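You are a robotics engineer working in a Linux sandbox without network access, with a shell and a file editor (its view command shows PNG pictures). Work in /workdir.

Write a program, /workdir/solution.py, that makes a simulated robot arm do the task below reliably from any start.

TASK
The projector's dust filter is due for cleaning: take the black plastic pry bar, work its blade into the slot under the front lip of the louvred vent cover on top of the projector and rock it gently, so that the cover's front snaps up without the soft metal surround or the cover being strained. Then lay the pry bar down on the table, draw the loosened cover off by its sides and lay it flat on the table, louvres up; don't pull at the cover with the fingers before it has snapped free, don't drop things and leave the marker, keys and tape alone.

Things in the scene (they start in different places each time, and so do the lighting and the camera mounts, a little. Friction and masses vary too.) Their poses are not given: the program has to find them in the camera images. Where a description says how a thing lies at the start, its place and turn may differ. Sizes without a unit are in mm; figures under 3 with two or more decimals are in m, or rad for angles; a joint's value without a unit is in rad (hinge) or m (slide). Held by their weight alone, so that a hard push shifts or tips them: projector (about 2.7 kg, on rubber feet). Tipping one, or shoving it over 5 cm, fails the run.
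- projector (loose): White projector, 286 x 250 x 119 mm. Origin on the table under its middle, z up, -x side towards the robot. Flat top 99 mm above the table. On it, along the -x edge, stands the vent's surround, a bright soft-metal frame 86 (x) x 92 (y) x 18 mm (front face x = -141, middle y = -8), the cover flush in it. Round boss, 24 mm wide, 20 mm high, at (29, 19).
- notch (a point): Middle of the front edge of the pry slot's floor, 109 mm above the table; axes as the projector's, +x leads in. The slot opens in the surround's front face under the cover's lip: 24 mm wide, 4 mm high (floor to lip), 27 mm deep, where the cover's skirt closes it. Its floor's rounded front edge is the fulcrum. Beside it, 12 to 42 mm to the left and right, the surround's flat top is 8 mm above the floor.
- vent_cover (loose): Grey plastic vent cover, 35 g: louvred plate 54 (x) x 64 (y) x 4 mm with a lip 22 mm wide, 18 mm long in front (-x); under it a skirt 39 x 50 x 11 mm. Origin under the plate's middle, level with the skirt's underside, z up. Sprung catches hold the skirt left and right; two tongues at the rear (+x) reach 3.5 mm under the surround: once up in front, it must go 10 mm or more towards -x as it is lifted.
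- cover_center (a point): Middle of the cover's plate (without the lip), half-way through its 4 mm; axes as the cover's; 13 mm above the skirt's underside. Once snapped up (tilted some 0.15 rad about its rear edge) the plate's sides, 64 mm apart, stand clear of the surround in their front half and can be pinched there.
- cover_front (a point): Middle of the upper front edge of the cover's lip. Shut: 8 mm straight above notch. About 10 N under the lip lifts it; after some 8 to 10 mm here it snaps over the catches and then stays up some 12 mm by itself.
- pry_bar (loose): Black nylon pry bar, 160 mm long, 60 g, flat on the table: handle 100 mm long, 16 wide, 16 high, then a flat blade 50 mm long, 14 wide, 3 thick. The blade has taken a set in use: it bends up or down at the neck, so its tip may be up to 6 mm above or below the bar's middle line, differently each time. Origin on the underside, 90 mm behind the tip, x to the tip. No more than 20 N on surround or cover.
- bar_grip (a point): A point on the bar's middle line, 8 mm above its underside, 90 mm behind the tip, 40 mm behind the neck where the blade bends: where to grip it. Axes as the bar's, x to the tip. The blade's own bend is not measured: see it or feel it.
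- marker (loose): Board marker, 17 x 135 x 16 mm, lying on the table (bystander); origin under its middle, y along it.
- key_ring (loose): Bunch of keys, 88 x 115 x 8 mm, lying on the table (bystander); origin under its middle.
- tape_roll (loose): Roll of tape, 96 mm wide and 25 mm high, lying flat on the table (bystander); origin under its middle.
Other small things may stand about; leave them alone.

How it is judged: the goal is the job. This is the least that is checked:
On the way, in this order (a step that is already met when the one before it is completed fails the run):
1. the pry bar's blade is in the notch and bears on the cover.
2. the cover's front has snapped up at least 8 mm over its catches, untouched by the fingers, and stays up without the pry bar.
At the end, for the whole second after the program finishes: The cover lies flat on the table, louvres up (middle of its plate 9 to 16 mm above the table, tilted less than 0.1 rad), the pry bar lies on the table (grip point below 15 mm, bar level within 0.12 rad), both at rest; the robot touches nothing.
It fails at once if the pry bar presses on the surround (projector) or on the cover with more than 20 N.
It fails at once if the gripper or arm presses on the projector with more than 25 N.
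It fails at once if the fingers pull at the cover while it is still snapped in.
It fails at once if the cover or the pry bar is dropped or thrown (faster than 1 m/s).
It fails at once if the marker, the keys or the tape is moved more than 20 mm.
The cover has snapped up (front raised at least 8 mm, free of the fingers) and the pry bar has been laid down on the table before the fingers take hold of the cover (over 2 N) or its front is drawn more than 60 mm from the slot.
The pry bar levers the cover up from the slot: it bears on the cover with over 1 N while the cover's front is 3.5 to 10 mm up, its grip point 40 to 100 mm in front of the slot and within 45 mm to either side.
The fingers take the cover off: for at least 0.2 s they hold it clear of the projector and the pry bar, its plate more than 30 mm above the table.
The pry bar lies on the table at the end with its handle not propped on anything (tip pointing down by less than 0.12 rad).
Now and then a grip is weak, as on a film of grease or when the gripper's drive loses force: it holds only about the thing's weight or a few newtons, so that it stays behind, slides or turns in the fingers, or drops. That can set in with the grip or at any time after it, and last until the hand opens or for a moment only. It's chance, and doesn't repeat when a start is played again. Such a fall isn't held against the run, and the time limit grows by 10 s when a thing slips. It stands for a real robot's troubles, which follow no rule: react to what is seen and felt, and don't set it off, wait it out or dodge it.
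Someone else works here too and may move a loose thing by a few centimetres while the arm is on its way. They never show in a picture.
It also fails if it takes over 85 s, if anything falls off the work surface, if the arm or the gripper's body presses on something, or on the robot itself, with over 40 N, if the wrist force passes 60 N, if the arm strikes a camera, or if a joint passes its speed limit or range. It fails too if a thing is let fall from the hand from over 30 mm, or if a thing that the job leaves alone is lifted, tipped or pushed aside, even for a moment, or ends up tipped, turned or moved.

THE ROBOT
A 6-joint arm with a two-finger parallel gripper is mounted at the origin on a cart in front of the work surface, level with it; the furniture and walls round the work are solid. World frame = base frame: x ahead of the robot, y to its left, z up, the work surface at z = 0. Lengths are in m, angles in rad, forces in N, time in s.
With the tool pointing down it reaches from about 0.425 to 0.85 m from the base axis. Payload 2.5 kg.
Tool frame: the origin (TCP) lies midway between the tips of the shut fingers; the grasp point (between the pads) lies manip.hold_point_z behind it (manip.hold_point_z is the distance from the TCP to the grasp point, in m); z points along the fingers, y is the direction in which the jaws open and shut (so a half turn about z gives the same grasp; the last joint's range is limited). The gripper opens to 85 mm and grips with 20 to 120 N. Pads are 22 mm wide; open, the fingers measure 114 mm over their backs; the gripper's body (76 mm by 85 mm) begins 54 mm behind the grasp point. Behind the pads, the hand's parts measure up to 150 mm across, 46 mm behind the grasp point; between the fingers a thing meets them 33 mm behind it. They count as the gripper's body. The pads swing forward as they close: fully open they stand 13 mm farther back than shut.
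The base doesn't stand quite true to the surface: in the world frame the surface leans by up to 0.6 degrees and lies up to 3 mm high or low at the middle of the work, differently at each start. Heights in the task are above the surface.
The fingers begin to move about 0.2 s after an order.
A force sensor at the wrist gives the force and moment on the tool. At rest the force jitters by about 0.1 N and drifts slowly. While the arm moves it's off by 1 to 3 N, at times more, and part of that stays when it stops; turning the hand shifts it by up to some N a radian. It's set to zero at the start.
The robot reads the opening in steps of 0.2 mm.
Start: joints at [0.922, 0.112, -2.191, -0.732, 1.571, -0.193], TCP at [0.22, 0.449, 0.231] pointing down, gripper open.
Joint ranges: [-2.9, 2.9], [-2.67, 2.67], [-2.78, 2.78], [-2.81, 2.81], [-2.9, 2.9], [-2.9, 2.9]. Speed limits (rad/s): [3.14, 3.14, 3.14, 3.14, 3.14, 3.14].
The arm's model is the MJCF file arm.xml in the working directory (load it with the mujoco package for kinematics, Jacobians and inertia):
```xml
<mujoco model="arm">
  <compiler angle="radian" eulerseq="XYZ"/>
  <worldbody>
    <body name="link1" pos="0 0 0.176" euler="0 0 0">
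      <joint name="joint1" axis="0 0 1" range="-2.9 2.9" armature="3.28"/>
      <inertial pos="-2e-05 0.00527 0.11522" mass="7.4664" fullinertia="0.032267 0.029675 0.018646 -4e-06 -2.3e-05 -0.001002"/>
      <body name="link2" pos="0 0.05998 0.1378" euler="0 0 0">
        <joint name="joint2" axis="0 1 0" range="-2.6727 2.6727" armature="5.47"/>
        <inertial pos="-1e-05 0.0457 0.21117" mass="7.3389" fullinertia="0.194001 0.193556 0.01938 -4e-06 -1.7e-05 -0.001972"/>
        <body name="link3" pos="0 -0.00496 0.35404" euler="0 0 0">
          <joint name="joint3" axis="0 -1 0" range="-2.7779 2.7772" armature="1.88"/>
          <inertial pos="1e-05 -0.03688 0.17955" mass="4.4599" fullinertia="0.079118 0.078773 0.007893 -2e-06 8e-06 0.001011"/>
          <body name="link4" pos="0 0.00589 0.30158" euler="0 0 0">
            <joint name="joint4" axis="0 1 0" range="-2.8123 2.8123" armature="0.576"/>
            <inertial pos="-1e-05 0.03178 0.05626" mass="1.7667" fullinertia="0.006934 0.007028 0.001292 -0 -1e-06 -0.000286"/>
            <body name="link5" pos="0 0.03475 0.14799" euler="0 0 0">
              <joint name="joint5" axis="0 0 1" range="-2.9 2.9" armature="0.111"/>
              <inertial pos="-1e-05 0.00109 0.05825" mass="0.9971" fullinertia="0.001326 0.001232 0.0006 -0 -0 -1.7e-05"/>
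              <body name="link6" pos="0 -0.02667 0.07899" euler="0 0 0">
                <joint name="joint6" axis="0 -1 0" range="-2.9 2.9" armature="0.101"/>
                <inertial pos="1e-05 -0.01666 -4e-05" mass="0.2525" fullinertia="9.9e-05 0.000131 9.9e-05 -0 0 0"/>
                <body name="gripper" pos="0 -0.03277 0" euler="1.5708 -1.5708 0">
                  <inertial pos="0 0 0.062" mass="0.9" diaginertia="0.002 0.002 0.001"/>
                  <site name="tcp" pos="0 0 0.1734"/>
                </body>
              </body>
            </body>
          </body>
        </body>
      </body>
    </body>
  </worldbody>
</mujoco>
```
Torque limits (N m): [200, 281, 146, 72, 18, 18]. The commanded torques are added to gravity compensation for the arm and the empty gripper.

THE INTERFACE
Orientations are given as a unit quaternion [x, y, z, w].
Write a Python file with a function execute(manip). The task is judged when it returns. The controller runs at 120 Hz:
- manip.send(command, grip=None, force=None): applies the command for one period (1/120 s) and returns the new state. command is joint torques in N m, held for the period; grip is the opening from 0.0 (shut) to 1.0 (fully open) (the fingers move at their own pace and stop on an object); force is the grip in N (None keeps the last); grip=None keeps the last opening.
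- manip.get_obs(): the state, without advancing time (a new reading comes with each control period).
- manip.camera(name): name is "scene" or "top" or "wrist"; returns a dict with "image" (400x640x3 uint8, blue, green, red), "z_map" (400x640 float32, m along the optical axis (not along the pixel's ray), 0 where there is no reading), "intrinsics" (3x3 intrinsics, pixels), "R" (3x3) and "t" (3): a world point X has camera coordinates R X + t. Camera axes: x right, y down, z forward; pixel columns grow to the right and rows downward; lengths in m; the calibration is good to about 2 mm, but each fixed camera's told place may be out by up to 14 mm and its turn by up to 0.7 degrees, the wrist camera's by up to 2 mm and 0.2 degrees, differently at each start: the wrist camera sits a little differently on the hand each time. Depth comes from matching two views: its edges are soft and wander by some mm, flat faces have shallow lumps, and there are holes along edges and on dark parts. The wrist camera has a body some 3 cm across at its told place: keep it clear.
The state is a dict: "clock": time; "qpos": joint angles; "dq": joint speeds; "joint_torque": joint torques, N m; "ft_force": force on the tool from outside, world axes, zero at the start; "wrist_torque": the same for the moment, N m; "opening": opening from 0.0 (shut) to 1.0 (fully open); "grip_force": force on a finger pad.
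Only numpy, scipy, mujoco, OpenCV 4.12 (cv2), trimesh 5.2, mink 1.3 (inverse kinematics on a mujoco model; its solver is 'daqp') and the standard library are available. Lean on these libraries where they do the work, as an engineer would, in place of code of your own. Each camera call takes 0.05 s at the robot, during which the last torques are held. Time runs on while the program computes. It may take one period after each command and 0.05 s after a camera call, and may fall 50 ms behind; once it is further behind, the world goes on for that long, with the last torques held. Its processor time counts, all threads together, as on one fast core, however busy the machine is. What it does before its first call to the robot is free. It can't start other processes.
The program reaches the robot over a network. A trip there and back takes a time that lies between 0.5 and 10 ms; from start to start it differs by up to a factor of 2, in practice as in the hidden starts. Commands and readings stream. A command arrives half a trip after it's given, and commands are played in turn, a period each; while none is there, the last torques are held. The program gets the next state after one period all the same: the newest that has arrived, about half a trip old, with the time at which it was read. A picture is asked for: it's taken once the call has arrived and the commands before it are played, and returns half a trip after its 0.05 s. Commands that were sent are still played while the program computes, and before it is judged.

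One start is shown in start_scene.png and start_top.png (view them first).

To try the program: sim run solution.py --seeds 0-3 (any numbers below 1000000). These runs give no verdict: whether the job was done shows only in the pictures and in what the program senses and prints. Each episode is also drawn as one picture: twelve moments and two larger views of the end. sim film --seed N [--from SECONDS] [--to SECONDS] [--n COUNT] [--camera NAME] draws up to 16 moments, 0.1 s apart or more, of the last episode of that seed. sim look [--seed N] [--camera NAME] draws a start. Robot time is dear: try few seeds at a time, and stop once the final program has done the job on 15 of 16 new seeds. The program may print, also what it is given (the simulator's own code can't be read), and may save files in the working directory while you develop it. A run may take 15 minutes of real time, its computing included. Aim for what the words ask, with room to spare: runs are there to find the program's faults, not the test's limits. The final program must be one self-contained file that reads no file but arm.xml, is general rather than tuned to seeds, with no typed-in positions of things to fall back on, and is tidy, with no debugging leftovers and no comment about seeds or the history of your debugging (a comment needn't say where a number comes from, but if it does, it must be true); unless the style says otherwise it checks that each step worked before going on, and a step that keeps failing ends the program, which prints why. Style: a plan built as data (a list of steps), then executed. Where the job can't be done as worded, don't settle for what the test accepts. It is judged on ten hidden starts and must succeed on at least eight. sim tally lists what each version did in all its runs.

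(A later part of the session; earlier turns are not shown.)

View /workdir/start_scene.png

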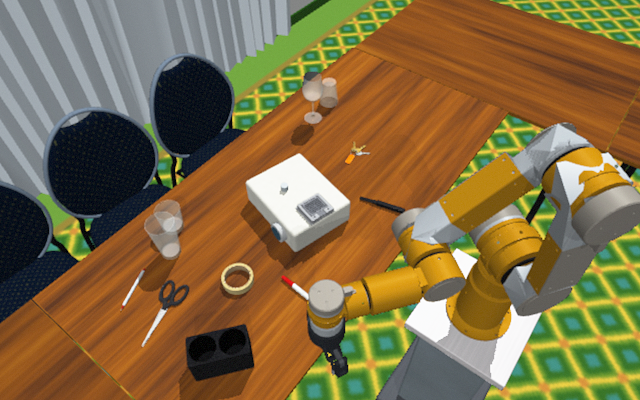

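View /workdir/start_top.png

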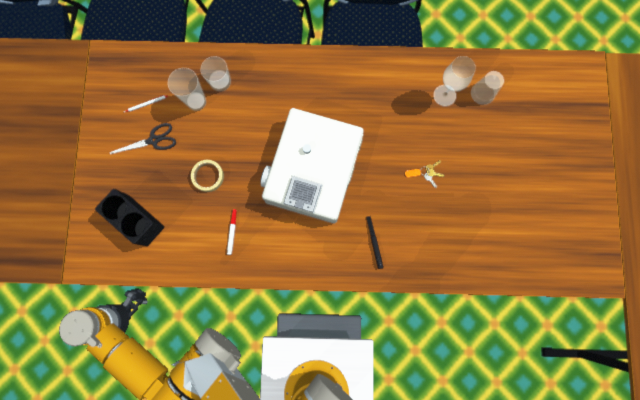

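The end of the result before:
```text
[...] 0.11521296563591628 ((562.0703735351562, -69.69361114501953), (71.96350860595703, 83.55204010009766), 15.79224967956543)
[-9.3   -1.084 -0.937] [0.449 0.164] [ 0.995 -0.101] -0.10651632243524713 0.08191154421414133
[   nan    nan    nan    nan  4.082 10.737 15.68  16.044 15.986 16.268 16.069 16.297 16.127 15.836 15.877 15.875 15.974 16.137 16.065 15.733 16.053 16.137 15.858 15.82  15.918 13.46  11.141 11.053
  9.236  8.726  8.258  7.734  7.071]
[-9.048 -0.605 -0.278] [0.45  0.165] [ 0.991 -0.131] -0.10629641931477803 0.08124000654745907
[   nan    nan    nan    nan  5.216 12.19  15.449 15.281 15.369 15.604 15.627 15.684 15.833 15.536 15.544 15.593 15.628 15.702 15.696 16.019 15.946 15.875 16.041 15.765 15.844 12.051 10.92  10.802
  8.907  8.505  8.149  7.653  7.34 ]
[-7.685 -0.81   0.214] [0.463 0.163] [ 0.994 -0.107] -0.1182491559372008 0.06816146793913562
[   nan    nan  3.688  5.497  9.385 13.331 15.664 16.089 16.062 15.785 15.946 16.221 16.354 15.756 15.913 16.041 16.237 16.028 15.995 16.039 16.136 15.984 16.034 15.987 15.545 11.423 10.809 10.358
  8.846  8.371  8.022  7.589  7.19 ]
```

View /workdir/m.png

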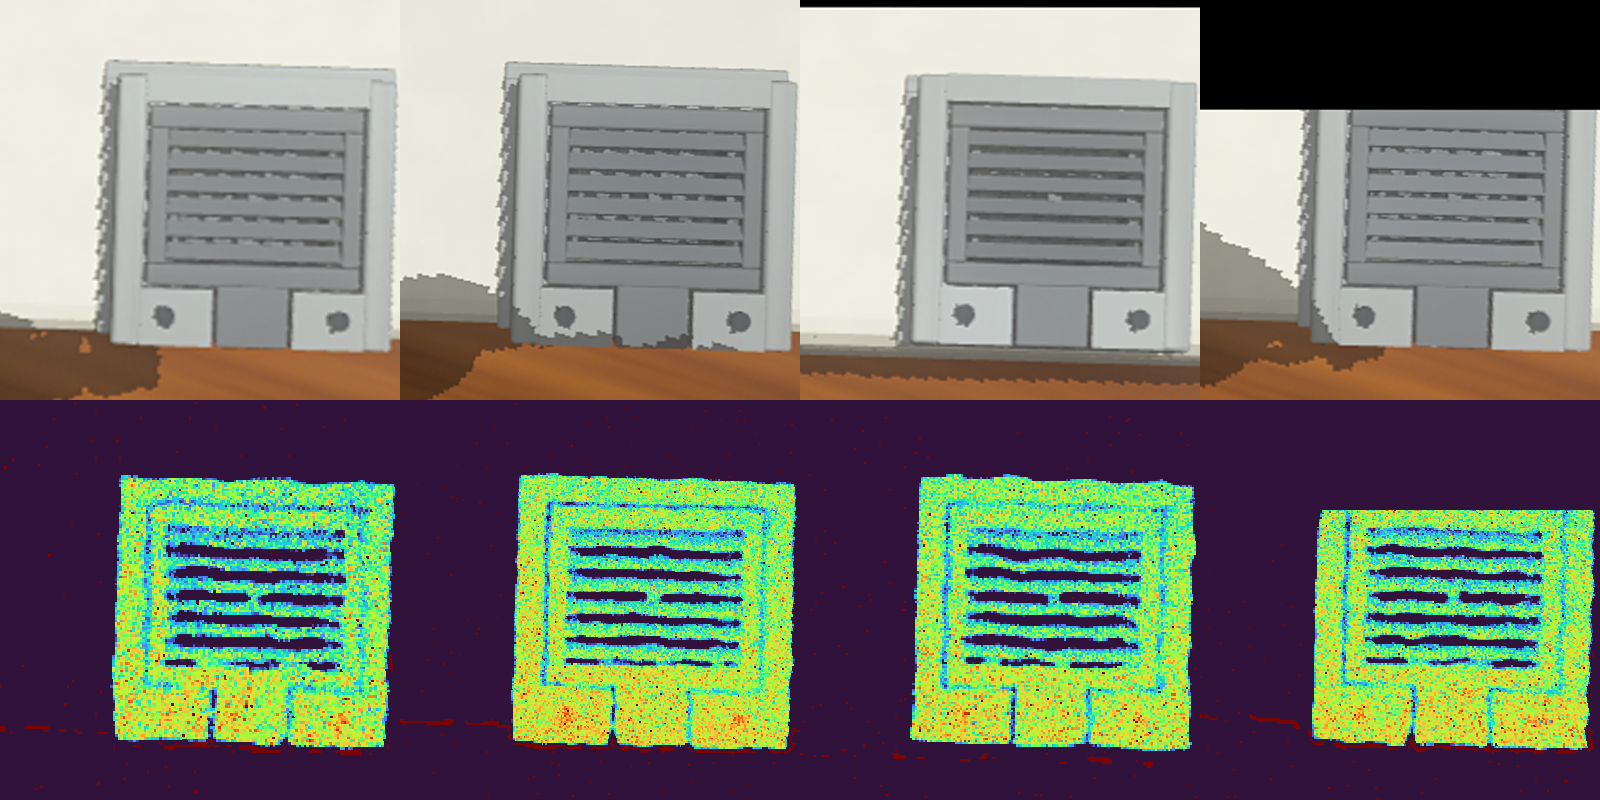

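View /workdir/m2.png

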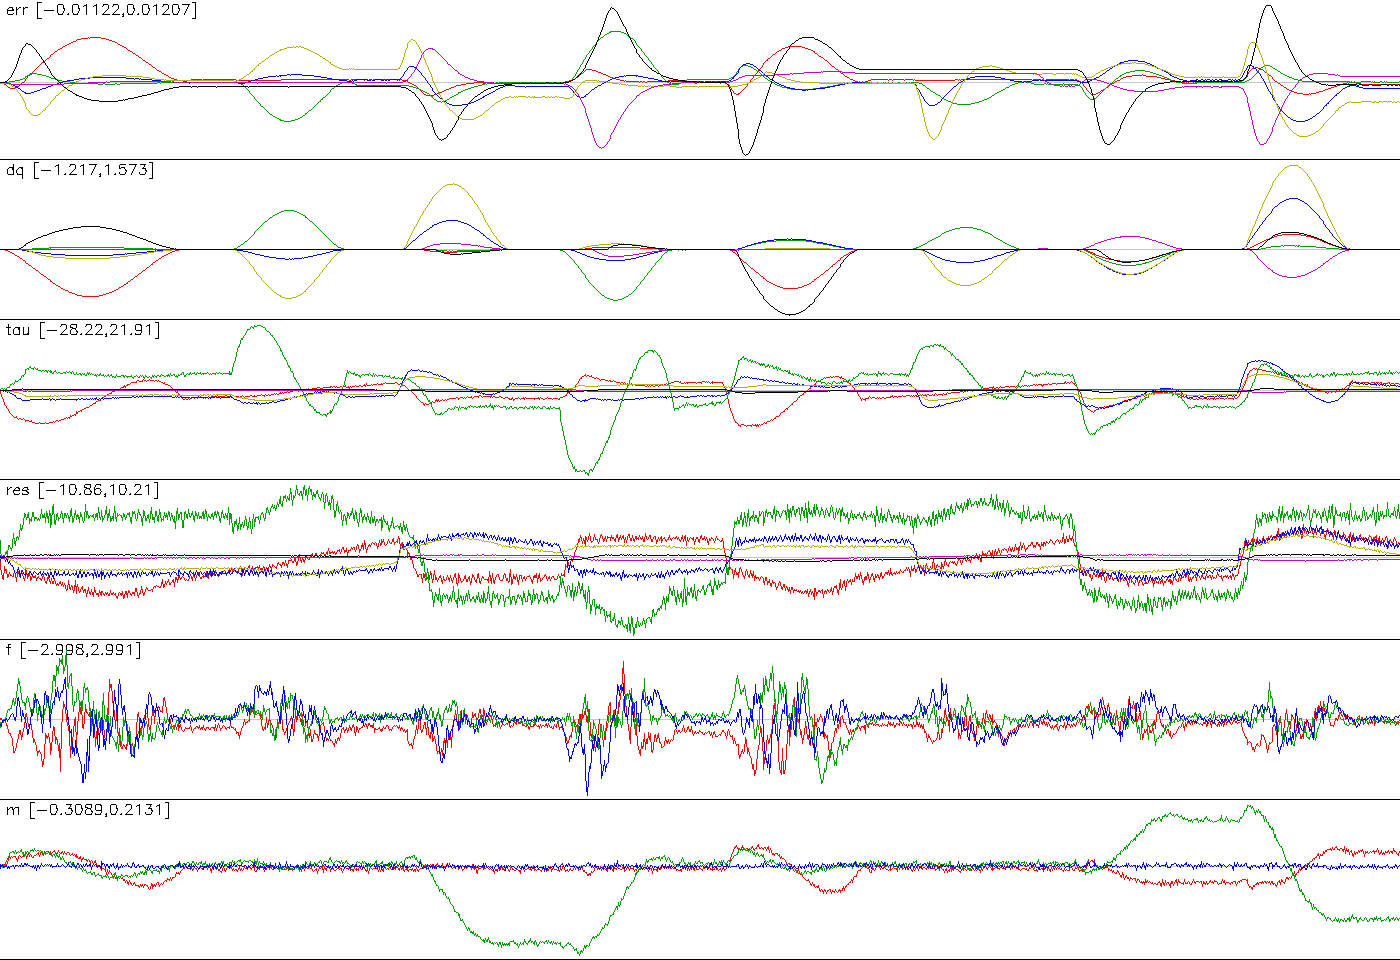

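```bash
cd /workdir; cat > tune.py <<'E'
import numpy as np,mujoco,pickle,itertools
np.set_printoptions(precision=3,suppress=True,linewidth=200)
L,P=pickle.load(open('d/p1.pkl','rb'));A={k:np.array([l[k] for l in L]) for k in L[0]}
for j in range(6):
    y=(A['joint_torque']-A['g'])[:,j];u=A['tau'][:,j]
    X=np.c_[u[4:],u[3:-1],u[2:-2],u[1:-3],u[:-4]];c=np.linalg.lstsq(X,y[4:],rcond=None)[0];print(j,c,np.std(X@c-y[4:]))
FC=np.array([2.7,5.5,2.2,1.55,.34,.35]);FV=np.array([2.3,3.8,1.4,.95,.14,.13]);DT=1/120
def run(kp,kd,ki,share,lam,eps,fs,delay,seed=0):
    rng=np.random.default_rng(seed)
    m=mujoco.MjModel.from_xml_path('arm.xml');m.opt.timestep=DT/8;m.dof_frictionloss[:]=FC*fs;m.dof_damping[:]=FV*fs;m.dof_solimp[:,:2]=.999;m.opt.noslip_iterations=3;m.opt.gravity[:]=0
    d=mujoco.MjData(m);k=mujoco.MjData(m);q0=np.array([-.1,.1,-2.3,-.6,1.5,-.3]);d.qpos[:]=q0
    k.qpos[:]=q0;mujoco.mj_forward(m,k);J=np.zeros((6,6));mujoco.mj_jacSite(m,k,J[:3],J[3:],0);M=np.zeros((6,6))
    for i in range(6): mujoco.mj_mulM(m,k,M[i],np.eye(6)[i])
    Q=[q0]
    for dx,T in [([0,.1,0,0,0,0],.7),([0]*6,.4),([0,0,-.01,0,0,0],1.5),([0,0,.003,0,0,0],.4),([-.01,0,0,0,0,0],.5),([0,0,-.008,0,0,0],.5),([0]*6,.2),([.02,0,0,0,0,0],1.5),([0]*6,.5)]:
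        s=np.arange(1,int(T/DT)+1)/int(T/DT);Q+=list(Q[-1]+np.outer(10*s**3-15*s**4+6*s**5,np.linalg.solve(J,dx)))
    Q=np.array(Q);V=np.gradient(Q,axis=0)/DT;Ac=np.gradient(V,axis=0)/DT;I=np.zeros(6);H=[(q0.copy(),np.zeros(6))]*40;E=[];ta=np.zeros(6);VV=[]
    for q,v,a in zip(Q,V,Ac):
        qm,vm=H[-1-delay];qm=qm+rng.normal(0,2e-5,6);vm=vm+rng.normal(0,1.2e-3,6)
        e=q-qm;I+=ki*e*DT
        tau=M@(a+kp*e+kd*(v-vm)+I)+FV*v+share*FC*np.tanh((v+lam*e)/eps)
        for i in range(8):
            ta+=(tau-ta)*.3;d.qfrc_applied[:]=ta;mujoco.mj_step(m,d);H.append((d.qpos.copy(),d.qvel.copy()))
        E.append(J[:3]@(q+v*DT-d.qpos));VV.append(J[:3]@d.qvel)
    E=np.array(E)*1000;return abs(E[:130]).max(),abs(E[130:]).max(),abs(E[-1]).max(),np.std(VV[-30:])*1000
for p in [(400,32,1500,0,0,1),(600,36,2500,.8,0,.002),(600,36,2500,.8,10,.004),(800,42,3000,.8,10,.004),(800,42,3000,.7,20,.004),(1000,48,4000,.8,10,.004)]:
    print(p,*[np.array(run(*p,fs,dl)) for fs,dl in [(1,3),(.7,12),(1.4,12),(1,16)]])
E
python tune.py
```

```text
0 [ 0.937  0.014 -0.016 -0.01   0.005] 0.21941451830854172
1 [ 0.98   0.007 -0.027 -0.023  0.015] 0.3430481284242465
2 [ 0.95   0.009 -0.017 -0.02   0.023] 0.14877191067543516
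3 [ 1.054 -0.056 -0.103 -0.079  0.14 ] 0.08420976631370905
4 [ 0.974  0.137 -0.059 -0.187  0.117] 0.020986311855618868
5 [ 1.14  -0.167 -0.133  0.141 -0.013] 0.023649764388594816
(400, 32, 1500, 0, 0, 1) [1.071 1.669 0.085 0.093] [3.186 1.321 0.085 0.1  ] [2.268 2.782 0.095 0.123] [4.008 1.759 0.087 0.108]
(600, 36, 2500, 0.8, 0, 0.002) [0.885 0.417 0.203 0.154] [3.71  0.502 0.145 0.286] [3.29  1.079 0.079 0.181] [4.728 0.956 0.147 0.092]
(600, 36, 2500, 0.8, 10, 0.004) [0.886 0.433 0.084 0.121] [3.716 0.513 0.068 0.118] [3.291 1.04  0.07  0.139] [4.73  0.931 0.07  0.114]
(800, 42, 3000, 0.8, 10, 0.004) [0.867 0.32  0.077 0.123] [3.623 0.497 0.056 0.14 ] [3.284 0.891 0.058 0.152] [4.582 0.799 0.067 0.111]
(800, 42, 3000, 0.7, 20, 0.004) [0.829 0.369 0.062 0.118] [3.586 0.521 0.037 0.093] [3.243 0.93  0.051 0.092] [4.551 0.841 0.049 0.098]
(1000, 48, 4000, 0.8, 10, 0.004) [0.867 0.259 0.072 0.128] [3.585 0.487 0.04  0.126] [3.325 0.85  0.056 0.111] [4.77  0.817 0.066 0.163]
```

```bash
cd /workdir; cat > solution.py <<'E'
"""Pry the vent cover off the projector, then lay the pry bar and the cover on the table.

The job is the list PLAN at the end of the file. Every step checks its own result and, if that is
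wrong, names the step to go back to. Poses are 4x4 matrices; units are m, rad, N and s.
"""
from collections import Counter, namedtuple

import cv2
import mink
import mujoco
import numpy as np
from scipy import ndimage
from scipy.spatial.transform import Rotation

# Arm and gripper
DT = 1 / 120
KP, KD, KI = 900.0, 45.0, 4000.0
DRY_FRICTION = np.array([2.7, 5.5, 2.2, 1.55, 0.34, 0.35])
VISCOUS_FRICTION = np.array([2.3, 3.8, 1.4, 0.95, 0.14, 0.13])
ELBOW_FOLD = 2.6            # the elbow is not folded further than this to reach a thing
FULL_OPENING = 0.085
PAD_HALF_WIDTH = 0.011
CAMERA_IN_TOOL = np.array([0.067, -0.025, -0.143])

# Sizes of the things
PROJECTOR_TOP = 0.099
SURROUND_HEIGHT = 0.018
SURROUND_HALF_WIDTH = 0.042
SLOT_BELOW_TOP = 0.008
SLOT_HEIGHT = 0.004
COVER_LENGTH = 0.072        # from the lip's front edge to the rear edge that it turns about
COVER_HEIGHT = 0.015
LIP_LENGTH, LIP_WIDTH = 0.018, 0.022
PLATE_LENGTH, PLATE_WIDTH = 0.054, 0.064
BAR_LENGTH, HANDLE_SIZE = 0.160, 0.016
TIP_FROM_GRIP, BLADE_LENGTH, BLADE_THICKNESS = 0.090, 0.050, 0.003

# How the job is done
TRAVEL_HEIGHT = 0.19
BAR_LEAN = 0.4              # the hand leans over the blade, which leaves the elbow room to rock
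BAR_OPENING, BAR_FORCE = 0.045, 110.0
COVER_OPENING, COVER_FORCE = 0.075, 30.0
PRY_DEPTH = 0.018
PRY_LIFT = 0.012            # most that the lip is levered up
SNAPPED_LIFT = 0.008
PINCH_FROM_LIP = 0.031


class StepFailed(Exception):
    """A step did not work; `resume` names the step to go on with (default: the same again)."""

    def __init__(self, reason, resume=None):
        super().__init__(reason)
        self.resume = resume


# ------------------------------------------------------------------------------------- geometry

def pose(x=0.0, y=0.0, z=0.0, yaw=0.0, pitch=0.0):
    """A frame whose x axis is turned by `yaw` and then raised by `pitch`."""
    T = np.eye(4)
    T[:3, :3] = Rotation.from_euler("ZY", [yaw, -pitch]).as_matrix()
    T[:3, 3] = x, y, z
    return T


def hand_down(x=0.0, y=0.0, z=0.0, yaw=0.0, lean=0.0):
    """A tool pose with the fingers down and the wrist leaning by `lean` towards `yaw`."""
    return pose(x, y, z, yaw, -lean) @ np.diag([1.0, -1.0, -1.0, 1.0])


def shifted(T, offset):
    T = T.copy()
    T[:3, 3] += offset
    return T


def raised(T, height):
    return shifted(T, [0.0, 0.0, height])


def inverse(T):
    return np.linalg.inv(T)


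def in_frame(T, points):
    return (points - T[:3, 3]) @ T[:3, :3]


def yaw_of(T):
    return np.arctan2(T[1, 0], T[0, 0])


def pitch_of(T):
    return np.arcsin(T[2, 0])


def ease(s):
    return s ** 3 * (10 - 15 * s + 6 * s * s)


def pad_setback(opening):
    """How far the finger tips stand behind the TCP: each swings on a 57 mm link."""
    return 0.057 - np.sqrt(0.057 ** 2 - (opening / 2 - 0.006) ** 2)


class Plane:
    """A near-level plane z = a x + b y + c, fitted to the majority of the points."""

    def __init__(self, points, tolerance):
        points = points[::len(points) // 3000 + 1].astype(float)
        basis = np.c_[points[:, :2], np.ones(len(points))]
        self.abc = np.array([0.0, 0.0, np.median(points[:, 2])])
        for widen in (6, 3, 1.5, 1, 1):
            near = np.abs(basis @ self.abc - points[:, 2]) < widen * tolerance
            self.abc = np.linalg.lstsq(basis[near], points[near, 2], rcond=None)[0]

    def z(self, x, y):
        return self.abc[0] * x + self.abc[1] * y + self.abc[2]

    def height(self, points):
        return points[..., 2] - self.z(points[..., 0], points[..., 1])

    def frame(self, x, y, yaw, height=0.0):
        """A frame `height` above the plane and parallel to it."""
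        normal = np.array([-self.abc[0], -self.abc[1], 1.0])
        ahead = np.array([np.cos(yaw), np.sin(yaw), 0.0])
        ahead[2] = self.abc[:2] @ ahead[:2]
        normal, ahead = normal / np.linalg.norm(normal), ahead / np.linalg.norm(ahead)
        T = pose(x, y, self.z(x, y) + height)
        T[:3, :3] = np.c_[ahead, np.cross(normal, ahead), normal]
        return T


# ------------------------------------------------------------------------------------------ arm

class Arm:
    """Torque control that follows tool poses, with moves that stop at or give way to forces."""

    def __init__(self, manip):
        self.model = mujoco.MjModel.from_xml_path("arm.xml")
        self.model.opt.gravity[:] = 0
        self.data = mujoco.MjData(self.model)
        self.configuration = mink.Configuration(self.model)
        self.task = mink.FrameTask("tcp", "site", position_cost=1.0, orientation_cost=0.3)
        self.limits = [mink.ConfigurationLimit(self.model)]
        self.manip = manip
        self.state = manip.get_obs()
        self.q, self.dq = self.state["qpos"].copy(), np.zeros(6)
        self.ddq, self.integral = np.zeros(6), np.zeros(6)
        self.target = self.tool()
        self.grip, self.grip_force = 1.0, COVER_FORCE
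        self.wrench, self.wrench_zero = np.zeros(6), np.zeros(6)

    @property
    def force(self):
        return (self.wrench - self.wrench_zero)[:3]

    @property
    def moment(self):
        return (self.wrench - self.wrench_zero)[3:]

    @property
    def opening(self):
        return self.state["opening"] * FULL_OPENING

    def tool(self, q=None):
        """The tool pose at the given joint angles, or the measured one."""
        self.data.qpos[:] = self.state["qpos"] if q is None else q
        mujoco.mj_kinematics(self.model, self.data)
        T = np.eye(4)
        T[:3, :3], T[:3, 3] = self.data.site_xmat[0].reshape(3, 3), self.data.site_xpos[0]
        return T

    def solve(self, T, q, iterations):
        self.configuration.update(q)
        self.task.set_target(mink.SE3.from_matrix(T))
        for _ in range(iterations):
            step = mink.solve_ik(self.configuration, [self.task], 1.0, "daqp", 1e-8, limits=self.limits)
            self.configuration.integrate_inplace(step / max(1.0, np.abs(step).max() / 0.5), 1.0)
        return self.configuration.q.copy()

    def reaches(self, T):
        bearing = np.arctan2(T[1, 3], T[0, 3])
        q = self.solve(T, np.array([bearing, 0.2, -2.1, -0.7, np.pi / 2, 0.0]), 12)
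        return np.abs(self.tool(q) - T).max() < 1e-3 and abs(q[2]) < ELBOW_FOLD and abs(q[5]) < 2.7

    def send(self, torque):
        self.state = self.manip.send(torque, grip=self.grip, force=self.grip_force)
        self.wrench += 0.35 * (np.r_[self.state["ft_force"], self.state["wrist_torque"]] - self.wrench)

    def tick(self, T):
        """One period of computed-torque control with friction compensation."""
        q = self.solve(T, self.q, 2)
        dq = (q - self.q) / DT
        self.ddq += 0.5 * (np.clip((dq - self.dq) / DT, -15, 15) - self.ddq)
        error = self.q - self.state["qpos"]
        self.q, self.dq, self.target = q, dq, T
        self.integral = np.clip(self.integral + KI * error * DT, -12, 12)
        self.data.qpos[:], self.data.qvel[:] = self.state["qpos"], dq
        self.data.qacc[:] = self.ddq + KP * error + KD * (dq - self.state["dq"]) + self.integral
        mujoco.mj_inverse(self.model, self.data)
        friction = VISCOUS_FRICTION * dq + 0.85 * DRY_FRICTION * np.tanh((dq + 15 * error) / 0.004)
        self.send(self.data.qfrc_inverse + friction)

    def hold(self, duration):
        for _ in range(round(duration / DT)):
            self.tick(self.target)

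    def tare(self):
        self.hold(0.2)
        self.wrench_zero = self.wrench.copy()

    def look(self, camera="wrist"):
        """Takes a picture at rest; the joints' friction holds the arm while it is worked on."""
        self.hold(0.2)
        self.send(np.zeros(6))
        return View(self.manip.camera(camera), self.tool())

    def follow(self, path, duration, stop=None, give=None):
        """Follows path(0..1), plus the drift give(offset); returns True if stop() ended it."""
        offset, count = np.zeros(3), max(round(duration / DT), 1)
        for k in range(1, count + 1):
            if give:
                offset += give(offset) * DT
            self.tick(shifted(path(k / count), offset))
            if stop and stop():
                return True
        return False

    def move(self, goal, speed=0.35, stop=None):
        """Moves smoothly to `goal`, on an arc about the base."""
        start = self.target
        a, b = (np.array([np.hypot(*T[:2, 3]), np.arctan2(T[1, 3], T[0, 3]), T[2, 3]]) for T in (start, goal))
        heading = yaw_of(start) - a[1], yaw_of(goal) - b[1]
        spin = np.diff(np.angle(np.exp(1j * np.array(heading))))[0] + b[1] - a[1]
        rest = Rotation.from_matrix((pose(yaw=spin) @ start)[:3, :3].T @ goal[:3, :3]).as_rotvec()
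        length = np.linalg.norm((b - a) * [1, a[0], 1])
        turn = max(abs(spin), abs(heading[1] - heading[0]) % np.pi, 1.5 * np.linalg.norm(rest))

        def path(s):
            s = ease(s)
            radius, bearing, z = a + s * (b - a)
            T = pose(radius * np.cos(bearing), radius * np.sin(bearing), z, s * spin)
            T[:3, :3] = T[:3, :3] @ start[:3, :3] @ Rotation.from_rotvec(s * rest).as_matrix()
            return T

        return self.follow(path, 0.35 + max(length / speed, turn / 1.1), stop)

    def slide(self, offset, speed, stop=None, give=None):
        """Moves along a straight line at a steady speed."""
        start, offset = self.target, np.asarray(offset)
        duration = np.linalg.norm(offset) / speed + 0.15
        ramp = min(0.15 / duration, 0.5)

        def path(s):
            done = s - ramp / 2 + (max(ramp - s, 0) ** 2 - max(s - 1 + ramp, 0) ** 2) / (2 * ramp)
            return shifted(start, offset * done / (1 - ramp))

        return self.follow(path, duration, stop, give)

    def touch_down(self, distance, force, speed=0.01):
        """Goes down until it feels `force`; returns the tool pose there, or None."""
        self.tare()
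        if not self.slide([0, 0, -distance], speed, stop=lambda: self.force[2] > force):
            return None
        return self.tool()

    def bumped(self):
        return np.linalg.norm(self.force) > 7.0

    def giving_way(self, axes, slack, rate=0.0015):
        """A drift along the columns of `axes` that relieves forces of more than `slack`."""
        def give(_):
            along = self.force @ axes
            return axes @ (rate * np.clip(along - np.clip(along, -slack, slack), -10, 10))
        return give

    def set_fingers(self, opening, force=None):
        self.grip = opening / FULL_OPENING
        self.grip_force = force or self.grip_force

    def wait_for_fingers(self, give=None):
        start, openings = self.target, []

        def still():
            openings.append(self.opening)
            return len(openings) > 50 and np.ptp(openings[-15:]) < 0.0003

        self.follow(lambda _: start, 2.0, still, give)


# --------------------------------------------------------------------------------------- vision

class View:
    """A picture with a world point for every pixel; holes take the nearest depth."""

    def __init__(self, shot, tool):
        self.tool = tool
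        self.valid = shot["z_map"] > 0
        _, nearest = cv2.distanceTransformWithLabels(
            np.uint8(~self.valid), cv2.DIST_L2, 3, labelType=cv2.DIST_LABEL_PIXEL)
        depth = cv2.medianBlur(shot["z_map"][self.valid][nearest - 1], 3)
        to_world = np.float32(shot["R"].T @ np.linalg.inv(shot["intrinsics"]))
        v, u = np.indices(depth.shape, dtype=np.float32)
        self.rays = cv2.transform(np.dstack([u, v, np.ones_like(u)]), to_world)
        self.eye = np.float32(-shot["R"].T @ shot["t"])
        self.points = self.eye + self.rays * depth[..., None]
        self.hsv = cv2.cvtColor(shot["image"], cv2.COLOR_BGR2HSV)

    def plane_near(self, z, band, tolerance):
        near = self.valid & (np.abs(self.points[..., 2] - z) < band) & (self.points[..., 0] > 0.3)
        return Plane(self.points[near], tolerance) if near.sum() > 2000 else None

    def on_plane(self, pixels, plane, height):
        """Where the rays of the pixels pass `height` above the plane."""
        rays = self.rays[pixels]
        slope = rays[:, 2] - rays[:, :2] @ plane.abc[:2]
        return self.eye + rays * ((height - plane.height(self.eye)) / slope)[:, None]

    def greyish(self, table_pixels):
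        """Pixels with much less colour than the table, and the table's brightness."""
        saturation, value = self.hsv[..., 1].astype(np.float32), self.hsv[..., 2].astype(np.float32)
        colour = saturation * value / (value + 15)
        return colour < 0.6 * np.median(colour[table_pixels][::7]), np.median(value[table_pixels][::7])


def blobs(mask, least_pixels):
    count, labels, stats, _ = cv2.connectedComponentsWithStats(np.uint8(mask))
    return [labels == k for k in range(1, count) if stats[k, cv2.CC_STAT_AREA] >= least_pixels]


def closed(mask, size):
    return cv2.morphologyEx(np.uint8(mask), cv2.MORPH_CLOSE, np.ones((size, size), np.uint8)) > 0


def bounding_box(points):
    """Middle, length, width and the long side's direction of the least rectangle round the points."""
    middle, (a, b), angle = cv2.minAreaRect(np.float32(points[:, :2] * 1000))
    return np.array(middle) / 1000, max(a, b) / 1000, min(a, b) / 1000, np.radians(angle + (90 if b > a else 0))


def locate_projector(view, table):
    """Rough pose of the notch, from the outline of the projector and the raised vent on it."""
    height = table.height(view.points)
    for blob in blobs(np.abs(height - PROJECTOR_TOP - 0.008) < 0.025, 3000):
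        points = view.points[blob]
        middle, length, width, yaw = bounding_box(points)
        if not (0.25 < length < 0.33 and 0.2 < width < 0.29):
            continue
        top = Plane(points, 0.004)
        vents = blobs(blob & (top.height(view.points) > SURROUND_HEIGHT / 2), 300)
        if vents:
            vent = bounding_box(view.points[max(vents, key=np.sum)])[0]
            bearing = np.arctan2(*(middle - vent)[::-1])
            yaw = bearing + (yaw - bearing + np.pi / 4) % (np.pi / 2) - np.pi / 4
            return pose(*vent, PROJECTOR_TOP + SURROUND_HEIGHT - SLOT_BELOW_TOP, yaw) @ pose(x=-0.041)
    return None


def locate_notch(view, yaw):
    """Pose of the notch from the surround's outline in a close view; `yaw` is its rough turn."""
    top = view.plane_near(PROJECTOR_TOP, 0.01, 0.001)
    if top is None:
        return None
    height = top.height(view.points)
    for blob in blobs(closed((height > 0.014) & (height < 0.04), 5), 4000):
        outline = max(cv2.findContours(np.uint8(blob), cv2.RETR_EXTERNAL, cv2.CHAIN_APPROX_NONE)[0], key=len)
        points = view.on_plane((outline[:, 0, 1], outline[:, 0, 0]), top, SURROUND_HEIGHT)
        middle, length, width, angle = bounding_box(points)
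        if not 0.075 < width <= length < 0.105:
            continue
        yaw += (angle - yaw + np.pi / 4) % (np.pi / 2) - np.pi / 4
        for _ in range(3):
            x, y, _ = in_frame(pose(*middle, 0, yaw), points).T
            left, right = (np.abs(x) < 0.03) & (y > 0), (np.abs(x) < 0.03) & (y < 0)
            front = (x < -0.03) & (np.abs(np.abs(y) - 0.029) < 0.009)
            if min(left.sum(), right.sum(), front.sum()) < 15:
                return None
            slopes = [np.polyfit(x[left], y[left], 1)[0], np.polyfit(x[right], y[right], 1)[0],
                      -np.polyfit(y[front], x[front], 1)[0]]
            edge = pose(*middle, 0, yaw) @ [np.median(x[front]), (np.median(y[left]) + np.median(y[right])) / 2, 0, 1]
            yaw += np.median(slopes)
        if abs(np.median(y[left]) - np.median(y[right]) - 2 * SURROUND_HALF_WIDTH) < 0.006:
            return top.frame(*edge[:2], yaw, SURROUND_HEIGHT - SLOT_BELOW_TOP)
    return None


def lip_lift(view, notch):
    """How far the cover's front edge stands above the surround."""
    x, y, z = in_frame(notch, view.points[view.valid]).T
    lip = (x > 0.003) & (x < 0.015) & (np.abs(y) < 0.007) & (z < 0.04)
    if lip.sum() < 30:
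        return np.nan
    return np.median((z[lip] - SLOT_BELOW_TOP) * COVER_LENGTH / (COVER_LENGTH - x[lip]))


Bar = namedtuple("Bar", "grip bend")


def locate_bar(view, table, slack):
    """The bar lying on the table: the frame at its grip point and the blade's upward bend."""
    height = table.height(view.points)
    grey, brightness = view.greyish(np.abs(height) < 0.005)
    dark = grey & (view.hsv[..., 2] < 0.8 * brightness) & (np.abs(height - 0.01) < 0.02)
    found = []
    for blob in blobs(closed(dark, 3), 100):
        middle, length, width, yaw = bounding_box(view.points[blob])
        if abs(length - BAR_LENGTH) < slack and 0.008 < width < HANDLE_SIZE + slack:
            found.append((abs(length - BAR_LENGTH), blob, middle, yaw))
    if not found:
        return None
    _, blob, middle, yaw = min(found, key=lambda entry: entry[0])
    points = view.points[blob]
    x, y, z = in_frame(table.frame(*middle, yaw), points).T
    front, rear = (np.abs(x - side * 0.04) < 0.012 for side in (1, -1))
    if z[front].sum() > z[rear].sum():
        yaw += np.pi
    frame = table.frame(*middle, yaw)
    x, y, z = in_frame(frame, points).T
    tip = np.percentile(x, 99.7)
    handle = (x < 0.015) & (z > np.percentile(z[x < 0.015], 80) - 0.002)
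    blade = (x > tip - 0.045) & (x < tip - 0.004) & (np.abs(y) < 0.004)
    if blade.sum() < 5:
        return None
    grip = frame @ pose(tip - TIP_FROM_GRIP, np.mean(np.percentile(y[handle], [5, 95])), HANDLE_SIZE / 2)
    return Bar(grip, np.arctan(np.polyfit(x[blade], z[blade], 1)[0]))


def locate_blade(view, floor):
    """The held blade in the tool frame: origin under the middle of its tip, x along it, z up."""
    hand = view.tool @ np.diag([1.0, -1.0, -1.0, 1.0])
    points = in_frame(hand, view.points[view.valid & (view.points[..., 2] > floor)])
    reach = np.hypot(points[:, 0], points[:, 2])
    points = points[(points[:, 0] > 0.025) & (np.abs(points[:, 1]) < 0.012) & (reach < 0.125) & (points[:, 2] < 0.085)]
    if len(points) < 500:
        return None
    reach = np.hypot(points[:, 0], points[:, 2])
    end = np.percentile(reach, 98)
    middle = np.median(points[reach > end - 0.04, 1])
    face = points[(reach > end - 0.04) & (reach < end - 0.002) & (np.abs(points[:, 1] - middle) < 0.004)]
    if len(face) < 200:
        return None
    dx, dz, x, z = cv2.fitLine(np.float32(face[:, [0, 2]] * 1000), cv2.DIST_HUBER, 0.5, 0.01, 0.001).ravel()
    top = pose(x / 1000, middle, z / 1000, pitch=np.arctan(dz / dx))
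    x, y, z = in_frame(top, points).T
    flat = (np.abs(z) < 0.0015) & (x > -0.015)
    if flat.sum() < 200:
        return None
    tip = pose(np.percentile(x[flat], 99.5), np.mean(np.percentile(y[flat], [3, 97])), -BLADE_THICKNESS)
    return inverse(view.tool) @ hand @ top @ tip


def cover_outline(x, y, grow=0.0):
    """Whether points in the cover's top plane, measured from its front edge, lie on it."""
    plate = (np.abs(x - LIP_LENGTH - PLATE_LENGTH / 2) < PLATE_LENGTH / 2 + grow) & (np.abs(y) < PLATE_WIDTH / 2 + grow)
    return plate | ((x > -grow) & (x < COVER_LENGTH) & (np.abs(y) < LIP_WIDTH / 2 + grow))


def locate_cover(view, loose):
    """Frame at the middle of the cover's upper front edge; `loose` marks pixels that may be the cover."""
    best_score, best = 0.45, None
    for blob in blobs(closed(loose, 5), 1000):
        points = view.points[blob & loose & view.valid]
        middle, length, width, _ = bounding_box(points)
        if not (0.055 < length < 0.1 and width > 0.025):
            continue
        sample = points[::len(points) // 600 + 1].astype(float)
        triples = sample[np.random.default_rng(0).integers(len(sample), size=(150, 3))]
        normals = np.cross(triples[:, 1] - triples[:, 0], triples[:, 2] - triples[:, 0])
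        normals /= np.linalg.norm(normals, axis=1, keepdims=True) + 1e-12
        inliers = np.abs(normals @ sample.T - np.sum(normals * triples[:, 0], 1)[:, None]) < 0.0008
        inliers[np.abs(normals[:, 2]) < 0.7] = False
        if inliers.sum(1).max() < 100:
            continue
        frame = Plane(sample[inliers[inliers.sum(1).argmax()]], 0.01).frame(*middle, 0.0)

        # A map in mm of the top plane: +1 where the surface lies in it, -1 where it is lower.
        local = in_frame(frame, view.points[view.valid])
        local = local[np.all(np.abs(local[:, :2]) < 0.08, axis=1)]
        cells = np.int32(local[:, :2] * 1000 + 80).clip(0, 159)
        level = np.zeros((160, 160), bool)
        level[tuple(cells[np.abs(local[:, 2]) < 0.0015].T)] = True
        chart = np.where(closed(level, 5), 1, -1).astype(np.float32)
        gx, gy = (np.mgrid[:101, :101] - 50) / 1000

        def match(yaw):
            x = gx * np.cos(yaw) + gy * np.sin(yaw) + COVER_LENGTH / 2
            y = gy * np.cos(yaw) - gx * np.sin(yaw)
            template = np.float32(2.0 * cover_outline(x, y) - cover_outline(x, y, 0.005))
            _, score, _, (column, row) = cv2.minMaxLoc(cv2.matchTemplate(chart, template, cv2.TM_CCORR))
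            return score / np.abs(template).sum(), yaw, row, column

        rough = max(map(match, np.arange(0, 2 * np.pi, 0.15)))[1]
        score, yaw, row, column = max(map(match, rough + np.arange(-0.1, 0.1, 0.01)))
        if score > best_score:
            best_score = score
            best = frame @ pose((row - 29.5) / 1000, (column - 29.5) / 1000, 0, yaw) @ pose(x=-COVER_LENGTH / 2)
    return best


class TableMap:
    """Which parts of the table are bare, in cells of 1 cm, as the top camera last saw them."""
    CELL, ORIGIN, SHAPE = 0.01, np.array([0.2, -0.7]), (80, 140)

    def __init__(self):
        self.bare = np.zeros(self.SHAPE, bool)
        self.cells = self.ORIGIN + self.CELL * (np.indices(self.SHAPE).transpose(1, 2, 0) + 0.5)

    def count(self, points):
        edges = [self.ORIGIN[k] + self.CELL * np.arange(self.SHAPE[k] + 1) for k in (0, 1)]
        return np.histogram2d(points[:, 0], points[:, 1], edges)[0]

    def update(self, view, table):
        height = table.height(view.points)
        level = np.abs(height) < 0.01
        arm = cv2.dilate(np.uint8(height > 0.14), np.ones((13, 13), np.uint8)) > 0
        bare = level & ~view.greyish(level)[0] & ~arm
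        self.bare[self.count(view.points[bare]) >= 3] = True
        self.bare[self.count(view.points[~bare & ~arm]) >= 3] = False

    def clearance(self):
        return ndimage.distance_transform_edt(np.pad(self.bare, 1))[1:-1, 1:-1] * self.CELL


# ------------------------------------------------------------------------------------------ job

class Job:
    """The steps of the plan and what they have found out so far."""

    def __init__(self, manip):
        self.arm = Arm(manip)
        self.map = TableMap()
        self.notch = None
        self.bar = None
        self.bar_place = None
        self.blade = None
        self.camera_skew = 0.0
        self.cover = None
        self.cover_in_hand = None
        self.cover_place = None

    def travel(self, goal):
        """Goes to `goal` by way of the height at which nothing is in the way."""
        arm = self.arm
        if np.linalg.norm(goal[:2, 3] - arm.target[:2, 3]) > 0.06:
            if arm.target[2, 3] < TRAVEL_HEIGHT - 0.02:
                arm.move(raised(arm.target, TRAVEL_HEIGHT - arm.target[2, 3]))
            if goal[2, 3] < TRAVEL_HEIGHT - 0.02:
                arm.move(raised(goal, TRAVEL_HEIGHT - goal[2, 3]))
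        arm.move(goal)

    def view_from_above(self, frame, height):
        """A wrist picture with the camera straight above the origin of `frame`."""
        x, y, _ = frame[:3, 3]
        T = hand_down(x, y, height, yaw_of(frame))
        T[:2, 3] -= T[:2, :2] @ CAMERA_IN_TOOL[:2]
        for _ in range(30):
            if self.arm.reaches(T):
                break
            T[:2, 3] *= 1 + 0.01 * np.sign(0.6 - np.hypot(*T[:2, 3]))
        self.travel(T)
        return self.arm.look()

    def overview(self):
        view = self.arm.look("top")
        table = view.plane_near(0.0, 0.04, 0.004)
        if table is None:
            raise StepFailed("the top camera does not show the table")
        self.map.update(view, table)
        return view, table

    def see_vent(self):
        """Looks at the vent from close by; returns the view."""
        for _ in range(3):
            view = self.view_from_above(self.notch @ pose(x=0.045), TRAVEL_HEIGHT)
            notch = locate_notch(view, yaw_of(self.notch))
            if notch is not None:
                self.notch = notch
                return view
            top = view.plane_near(PROJECTOR_TOP, 0.01, 0.001)
            vents = blobs(np.abs(top.height(view.points) - SURROUND_HEIGHT) < 0.004, 2000) if top else []
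            if not vents:
                break
            middle = bounding_box(view.points[max(vents, key=np.sum)])[0]
            self.notch = pose(*middle, self.notch[2, 3], yaw_of(self.notch)) @ pose(x=-0.041)
        raise StepFailed("the vent is not where it was expected")

    def holds_bar(self):
        return abs(self.arm.opening - HANDLE_SIZE) < 0.004

    def blade_to(self, x, y, z, pitch=0.0):
        """The tool pose that puts the underside of the blade's tip at a place relative to the notch."""
        return self.notch @ pose(x, y, z, pitch=pitch) @ inverse(self.blade)

    # Steps

    def survey(self):
        view, table = self.overview()
        self.notch = locate_projector(view, table)
        self.bar = locate_bar(view, table, 0.02)
        if self.notch is None or self.bar is None:
            raise StepFailed("the top camera does not show both the projector and the pry bar")

    def find_bar(self):
        self.arm.set_fingers(BAR_OPENING, BAR_FORCE)
        frame = self.bar.grip
        if frame[:2, 0] @ frame[:2, 3] < 0:
            frame = frame @ pose(yaw=np.pi)
        for height, ahead in ((TRAVEL_HEIGHT, 0.04), (0.11, 0.045)):
            view = self.view_from_above(frame @ pose(x=ahead), height)
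            table = view.plane_near(0.0, 0.012, 0.001)
            bar = table and locate_bar(view, table, 0.012)
            if not bar:
                raise StepFailed("the wrist camera does not show the pry bar", "survey")
            self.bar, frame = bar, bar.grip

    def take_bar(self):
        arm = self.arm
        dip = PAD_HALF_WIDTH * np.sin(BAR_LEAN)
        grasp = self.bar.grip @ hand_down(z=dip - HANDLE_SIZE / 2, lean=BAR_LEAN)
        arm.move(raised(grasp, 0.03))
        arm.tare()
        if arm.move(raised(grasp, 0.003), 0.06, arm.bumped):
            arm.move(raised(grasp, 0.06))
            raise StepFailed("the fingers met something on the way to the pry bar", "find bar")
        touch = arm.touch_down(0.014, 2.5)
        if touch is None:
            arm.move(raised(grasp, 0.06))
            raise StepFailed("the fingers did not meet the table", "find bar")
        arm.move(raised(shifted(touch, -touch[:3, 2] * pad_setback(BAR_OPENING)), 0.001))
        arm.set_fingers(0.0, BAR_FORCE)
        arm.wait_for_fingers()
        self.bar_place = self.bar.grip
        if not self.holds_bar():
            arm.set_fingers(BAR_OPENING)
            arm.wait_for_fingers()
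            arm.move(raised(arm.target, 0.06))
            raise StepFailed("the fingers did not close on the handle", "find bar")

    def aim(self):
        view = self.see_vent()
        self.blade = locate_blade(view, 0.145)
        if not self.holds_bar() or self.blade is None:
            raise StepFailed("the pry bar is not in the hand", "survey")
        self.camera_skew = self.blade[1, 3]

    def insert_blade(self):
        arm = self.arm
        arm.move(self.blade_to(0.004, 0.019, SLOT_BELOW_TOP + 0.02, -0.04))
        arm.tare()
        arm.move(self.blade_to(0.004, 0.019, SLOT_BELOW_TOP + 0.004, -0.04), 0.05, arm.bumped)
        touch = arm.touch_down(0.009, 1.2, 0.005)
        if touch is None:
            raise StepFailed("the blade did not find the surround", "aim")
        miss = in_frame(self.notch, (touch @ self.blade)[:3, 3])[2] - SLOT_BELOW_TOP
        self.notch = self.notch @ pose(z=miss)
        print("miss", miss)
        arm.move(self.blade_to(0.004, 0.019, SLOT_BELOW_TOP + 0.002, -0.04))
        arm.move(self.blade_to(-0.005, 0.0, SLOT_BELOW_TOP + 0.002), 0.08)
        inward = self.notch[:3, 0]
        for trim in (0.0, -0.0007, 0.0007):
            arm.move(self.blade_to(-0.004, 0.0, (SLOT_HEIGHT - BLADE_THICKNESS) / 2 + trim), 0.05, arm.bumped)
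            arm.tare()
            if not arm.slide(inward * (0.004 + PRY_DEPTH), 0.012, lambda: arm.force @ inward < -4.0,
                             arm.giving_way(self.notch[:3, 1:3], 1.0)):
                return
        arm.move(self.blade_to(-0.01, 0.0, 0.001), 0.03)
        raise StepFailed("the blade does not go into the slot", "aim")

    def rock(self):
        arm = self.arm
        start = inverse(self.notch) @ arm.target @ self.blade
        depth, up = start[0, 3], self.notch[:3, 2]
        rise = SLOT_HEIGHT + PRY_LIFT * (1 - depth / COVER_LENGTH)
        last = np.arctan(rise / depth) - np.arcsin(BLADE_THICKNESS / np.hypot(rise, depth))

        def lever(angle):
            return self.blade_to(depth, start[1, 3], start[2, 3] + depth * np.tan(angle), angle)

        def unload(offset):
            pull = arm.force @ up
            drift = 0.001 * (pull - np.clip(pull, -4.0, -1.0))
            return up * (drift if abs(offset @ up + drift * DT) < 0.003 else 0.0)

        arm.follow(lambda s: lever(last * s * (2 - s)), 4.5, lambda: np.linalg.norm(arm.force) > 12, unload)
        arm.hold(0.3)
        end = arm.target
        shift = end[:3, 3] - lever(last)[:3, 3]
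        arm.follow(lambda s: shifted(lever(last + (0.08 - last) * ease(s)), shift), 1.2, None,
                   arm.giving_way(self.notch[:3, 2:3], 2.0))
        arm.slide(-(arm.target @ self.blade)[:3, 0] * (depth + 0.012), 0.03, None,
                  arm.giving_way(self.notch[:3, 1:3], 2.0))

    def check_snap(self):
        arm = self.arm
        arm.move(raised(arm.target, 0.05))
        view = self.see_vent()
        lift = lip_lift(view, self.notch)
        self.blade = locate_blade(view, 0.145)
        print("lift", lift)
        if not lift > SNAPPED_LIFT:
            raise StepFailed("the cover has not snapped up", "aim")

    def lay_bar(self):
        arm = self.arm
        grip = (self.blade @ pose(-BLADE_LENGTH, 0, BLADE_THICKNESS / 2, pitch=-self.bar.bend)
                @ pose(x=BLADE_LENGTH - TIP_FROM_GRIP))
        goal = self.bar_place @ inverse(grip)
        self.travel(raised(goal, 0.04))
        arm.tare()
        arm.move(raised(goal, 0.006), 0.08, arm.bumped)
        if arm.touch_down(0.015, 2.5) is None:
            raise StepFailed("the pry bar did not meet the table")
        arm.set_fingers(BAR_OPENING)
        arm.move(raised(arm.target, 0.0003))
        arm.wait_for_fingers()
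        arm.move(raised(arm.target, 0.05), 0.15)

    def find_cover(self):
        self.arm.set_fingers(COVER_OPENING, COVER_FORCE)
        view = self.see_vent()
        if not lip_lift(view, self.notch) > SNAPPED_LIFT:
            raise StepFailed("the cover has shut again", "survey")
        z = in_frame(self.notch, view.points)[..., 2]
        self.cover = locate_cover(view, (z > SLOT_BELOW_TOP + 0.002) & (z < 0.045))
        if self.cover is None:
            raise StepFailed("the cover is not to be seen")
        self.overview()
        cells = self.map.cells
        radius = np.linalg.norm(cells, axis=2)
        merit = np.minimum(self.map.clearance(), 0.12) - 0.05 * np.linalg.norm(cells - self.notch[:2, 3], axis=2)
        merit[(radius < 0.48) | (radius > 0.75)] = -1
        self.cover_place = cells[np.unravel_index(merit.argmax(), merit.shape)]
        print("place", self.cover_place, merit.max(), inverse(self.notch) @ self.cover)

    def take_cover(self):
        arm = self.arm
        x, y, _ = in_frame(self.notch, (self.cover @ pose(x=PINCH_FROM_LIP))[:3, 3])
        grasp = (self.notch @ hand_down(x, y, SLOT_BELOW_TOP, yaw_of(inverse(self.notch) @ self.cover))
                 @ pose(y=-self.camera_skew, z=pad_setback(COVER_OPENING)))
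        arm.move(raised(grasp, 0.025))
        arm.tare()
        arm.move(raised(grasp, 0.004), 0.05, arm.bumped)
        touch = arm.touch_down(0.009, 2.0, 0.006)
        if touch is None:
            raise StepFailed("the fingers did not find the surround", "find cover")
        print("cover touch", touch[2, 3] - grasp[2, 3])
        arm.move(raised(touch, pad_setback(COVER_OPENING) - pad_setback(PLATE_WIDTH) + 0.001))
        arm.set_fingers(0.0, COVER_FORCE)
        arm.wait_for_fingers(arm.giving_way(arm.target[:3, 1:3], 2.0))
        if abs(arm.opening - PLATE_WIDTH) > 0.003:
            raise StepFailed("the fingers did not close on the cover's sides", "find cover")
        self.cover_in_hand = inverse(arm.tool()) @ self.cover

    def draw_cover(self):
        arm = self.arm
        axes = self.notch[:3, :3]
        for leg, speed in (([-0.006, 0, 0.002], 0.008), ([-0.007, 0, 0.008], 0.01), ([-0.002, 0, 0.018], 0.025)):
            arm.slide(axes @ leg, speed, None, arm.giving_way(axes, 2.0))

    def lay_cover(self):
        arm = self.arm
        x, y = self.cover_place
        goal = pose(x, y, COVER_HEIGHT, np.arctan2(y, x)) @ pose(x=-COVER_LENGTH / 2) @ inverse(self.cover_in_hand)
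        self.travel(raised(goal, 0.04))
        arm.look()
        arm.tare()
        arm.move(raised(goal, 0.01), 0.08, arm.bumped)
        if arm.touch_down(0.022, 2.0) is None:
            raise StepFailed("the cover did not meet the table")
        arm.set_fingers(FULL_OPENING)
        arm.wait_for_fingers()
        arm.move(raised(arm.target, 0.1), 0.15)
        arm.look()


Step = namedtuple("Step", "name action tries")

PLAN = [
    Step("survey", Job.survey, 1),
    Step("find bar", Job.find_bar, 1),
    Step("take bar", Job.take_bar, 2),
    Step("aim", Job.aim, 1),
    Step("insert blade", Job.insert_blade, 1),
    Step("rock", Job.rock, 1),
    Step("check snap", Job.check_snap, 1),
    Step("lay bar", Job.lay_bar, 1),
    Step("find cover", Job.find_cover, 1),
    Step("take cover", Job.take_cover, 1),
    Step("draw cover", Job.draw_cover, 1),
    Step("lay cover", Job.lay_cover, 1),
]


def execute(manip):
    job, names, failures = Job(manip), [step.name for step in PLAN], Counter()
    index = 0
    while index < len(PLAN):
        step = PLAN[index]
        try:
            step.action(job)
            index += 1
        except StepFailed as failure:
            failures[step.name] += 1
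            print(f"{job.arm.state['clock']:.1f} s, {step.name}: {failure}")
            if failures[step.name] >= step.tries:
                print(f"Giving up: '{step.name}' keeps failing.")
                break
            index = names.index(failure.resume or step.name)
    else:
        print(f"Done after {job.arm.state['clock']:.1f} s.")
    job.arm.hold(0.2)
    job.arm.send(np.zeros(6))
E
cat > hooks.py <<'E'

# ---- development logging
import pickle, time, traceback, glob
np.set_printoptions(precision=4,suppress=True,linewidth=200)
_LOG=[];_PICS=[];_STEP=['']
_send=Arm.send
def _s(self,t):
    _send(self,t);_LOG.append(dict(self.state,tau=t,qr=self.q,T=self.target,F=self.force,M=self.moment,step=_STEP[0]))
Arm.send=_s
_vi=View.__init__
def _v(self,shot,tool):
    _PICS.append((_STEP[0],shot,tool,_LOG[-1]['clock']));_vi(self,shot,tool)
View.__init__=_v
_J=[]
def _w(st):
    def f(job):
        _STEP[0]=st.name;_J.append((st.name,job.arm.state['clock'],{k:v for k,v in vars(job).items() if isinstance(v,np.ndarray)}));return st.action(job)
    return st._replace(action=f)
PLAN[:]=[_w(s) for s in PLAN]
_ex=execute
def execute(manip):
    try:_ex(manip)
    except Exception: print(traceback.format_exc());raise
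    finally:
        n=len(glob.glob('d/r*.pkl'));pickle.dump((_LOG,_PICS,_J),open(f'd/r{n}.pkl','wb'));print('log',n,' '.join(f'{a}@{t:.1f}' for a,t,_ in _J))
E
cat > t0.py <<'E'
import pickle,time,numpy as np
from solution import *
np.set_printoptions(precision=4,suppress=True,linewidth=200)
D=pickle.load(open('d/p0.pkl','rb'));t=time.time()
v=View(D['top'],np.eye(4));print(time.time()-t);tb=v.plane_near(0,.04,.004);print(tb.abc,locate_projector(v,tb),locate_bar(v,tb,.02),time.time()-t)
m=TableMap();m.update(v,tb);print(time.time()-t);cv2.imwrite('m.png',cv2.resize(np.uint8(m.clearance()[::-1,::-1]*1500),None,fx=6,fy=6,interpolation=0))
L,P=pickle.load(open('d/p1.pkl','rb'))
for C,o in P[:3]:
    t=time.time();v=View(C,np.eye(4));tb=v.plane_near(0,.012,.001);b=locate_bar(v,tb,.012);print(b and (b.grip[:3,3],yaw_of(b.grip),b.bend),time.time()-t)
for C,o in P[3:]:
    t=time.time();v=View(C,np.eye(4));n=locate_notch(v,.3);print(None if n is None else (n[:3,3],yaw_of(n),pitch_of(n),lip_lift(v,n)),time.time()-t)
class M:
    def get_obs(s):return D['obs']
    def send(s,*a,**k):return D['obs']
a=Arm(M());t=time.time();a.move(hand_down(.45,.2,.2));print(time.time()-t,a.tool(a.q))
for r in np.arange(.38,.5,.02):print(r,[a.reaches(hand_down(r,0,z,0,l)) for z,l in [(0,0),(.11,0),(.19,0),(.08,-.15),(0,.4)]])
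E
python t0.py
```

```text
0.02164483070373535
[-0.0113  0.0083  0.    ] [[ 0.9657 -0.2596  0.      0.523 ]
 [ 0.2596  0.9657  0.     -0.0654]
 [ 0.      0.      1.      0.109 ]
 [ 0.      0.      0.      1.    ]] Bar(grip=array([[ 0.9956,  0.0932,  0.0113,  0.4289],
       [-0.0932,  0.9956, -0.0083,  0.177 ],
       [-0.0121,  0.0072,  0.9999,  0.0046],
       [ 0.    ,  0.    ,  0.    ,  1.    ]]), bend=np.float64(-0.11643995031618254)) 0.03923368453979492
0.05463743209838867
(array([0.4403, 0.1639, 0.0072]), np.float64(-0.0763794600634731), np.float64(-0.0890314768947777)) 0.025769948959350586
(array([0.4404, 0.1637, 0.0079]), np.float64(-0.07919801660315808), np.float64(-0.0900996518928313)) 0.016815185546875
(array([0.4408, 0.164 , 0.0084]), np.float64(-0.06432865613086428), np.float64(-0.08457967355860539)) 0.012037992477416992
(array([ 0.5285, -0.0782,  0.1071]), np.float64(0.26327303050344736), np.float64(-0.008630766786294916), np.float64(0.0002174175617959497)) 0.018808841705322266
(array([ 0.5279, -0.0791,  0.1077]), np.float64(0.2722627299506859), np.float64(-0.008050183167113775), np.float64(0.00019578164282594277)) 0.019245147705078125
(array([ 0.5277, -0.0789,  0.1073]), np.float64(0.2662635367555869), np.float64(-0.008588457183329054), np.float64(0.00017219503335542884)) 0.019038677215576172
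None 0.007589578628540039
0.03548932075500488 [[ 1.    0.   -0.    0.45]
 [ 0.   -1.   -0.    0.2 ]
 [-0.    0.   -1.    0.2 ]
 [ 0.    0.    0.    1.  ]]
0.38 [np.False_, np.False_, np.False_, np.False_, np.True_]
0.4 [np.False_, np.False_, np.True_, np.False_, np.True_]
0.42000000000000004 [np.True_, np.True_, np.True_, np.False_, np.True_]
0.44000000000000006 [np.True_, np.True_, np.True_, np.False_, np.True_]
0.4600000000000001 [np.True_, np.True_, np.True_, np.True_, np.True_]
0.4800000000000001 [np.True_, np.True_, np.True_, np.True_, np.True_]
```

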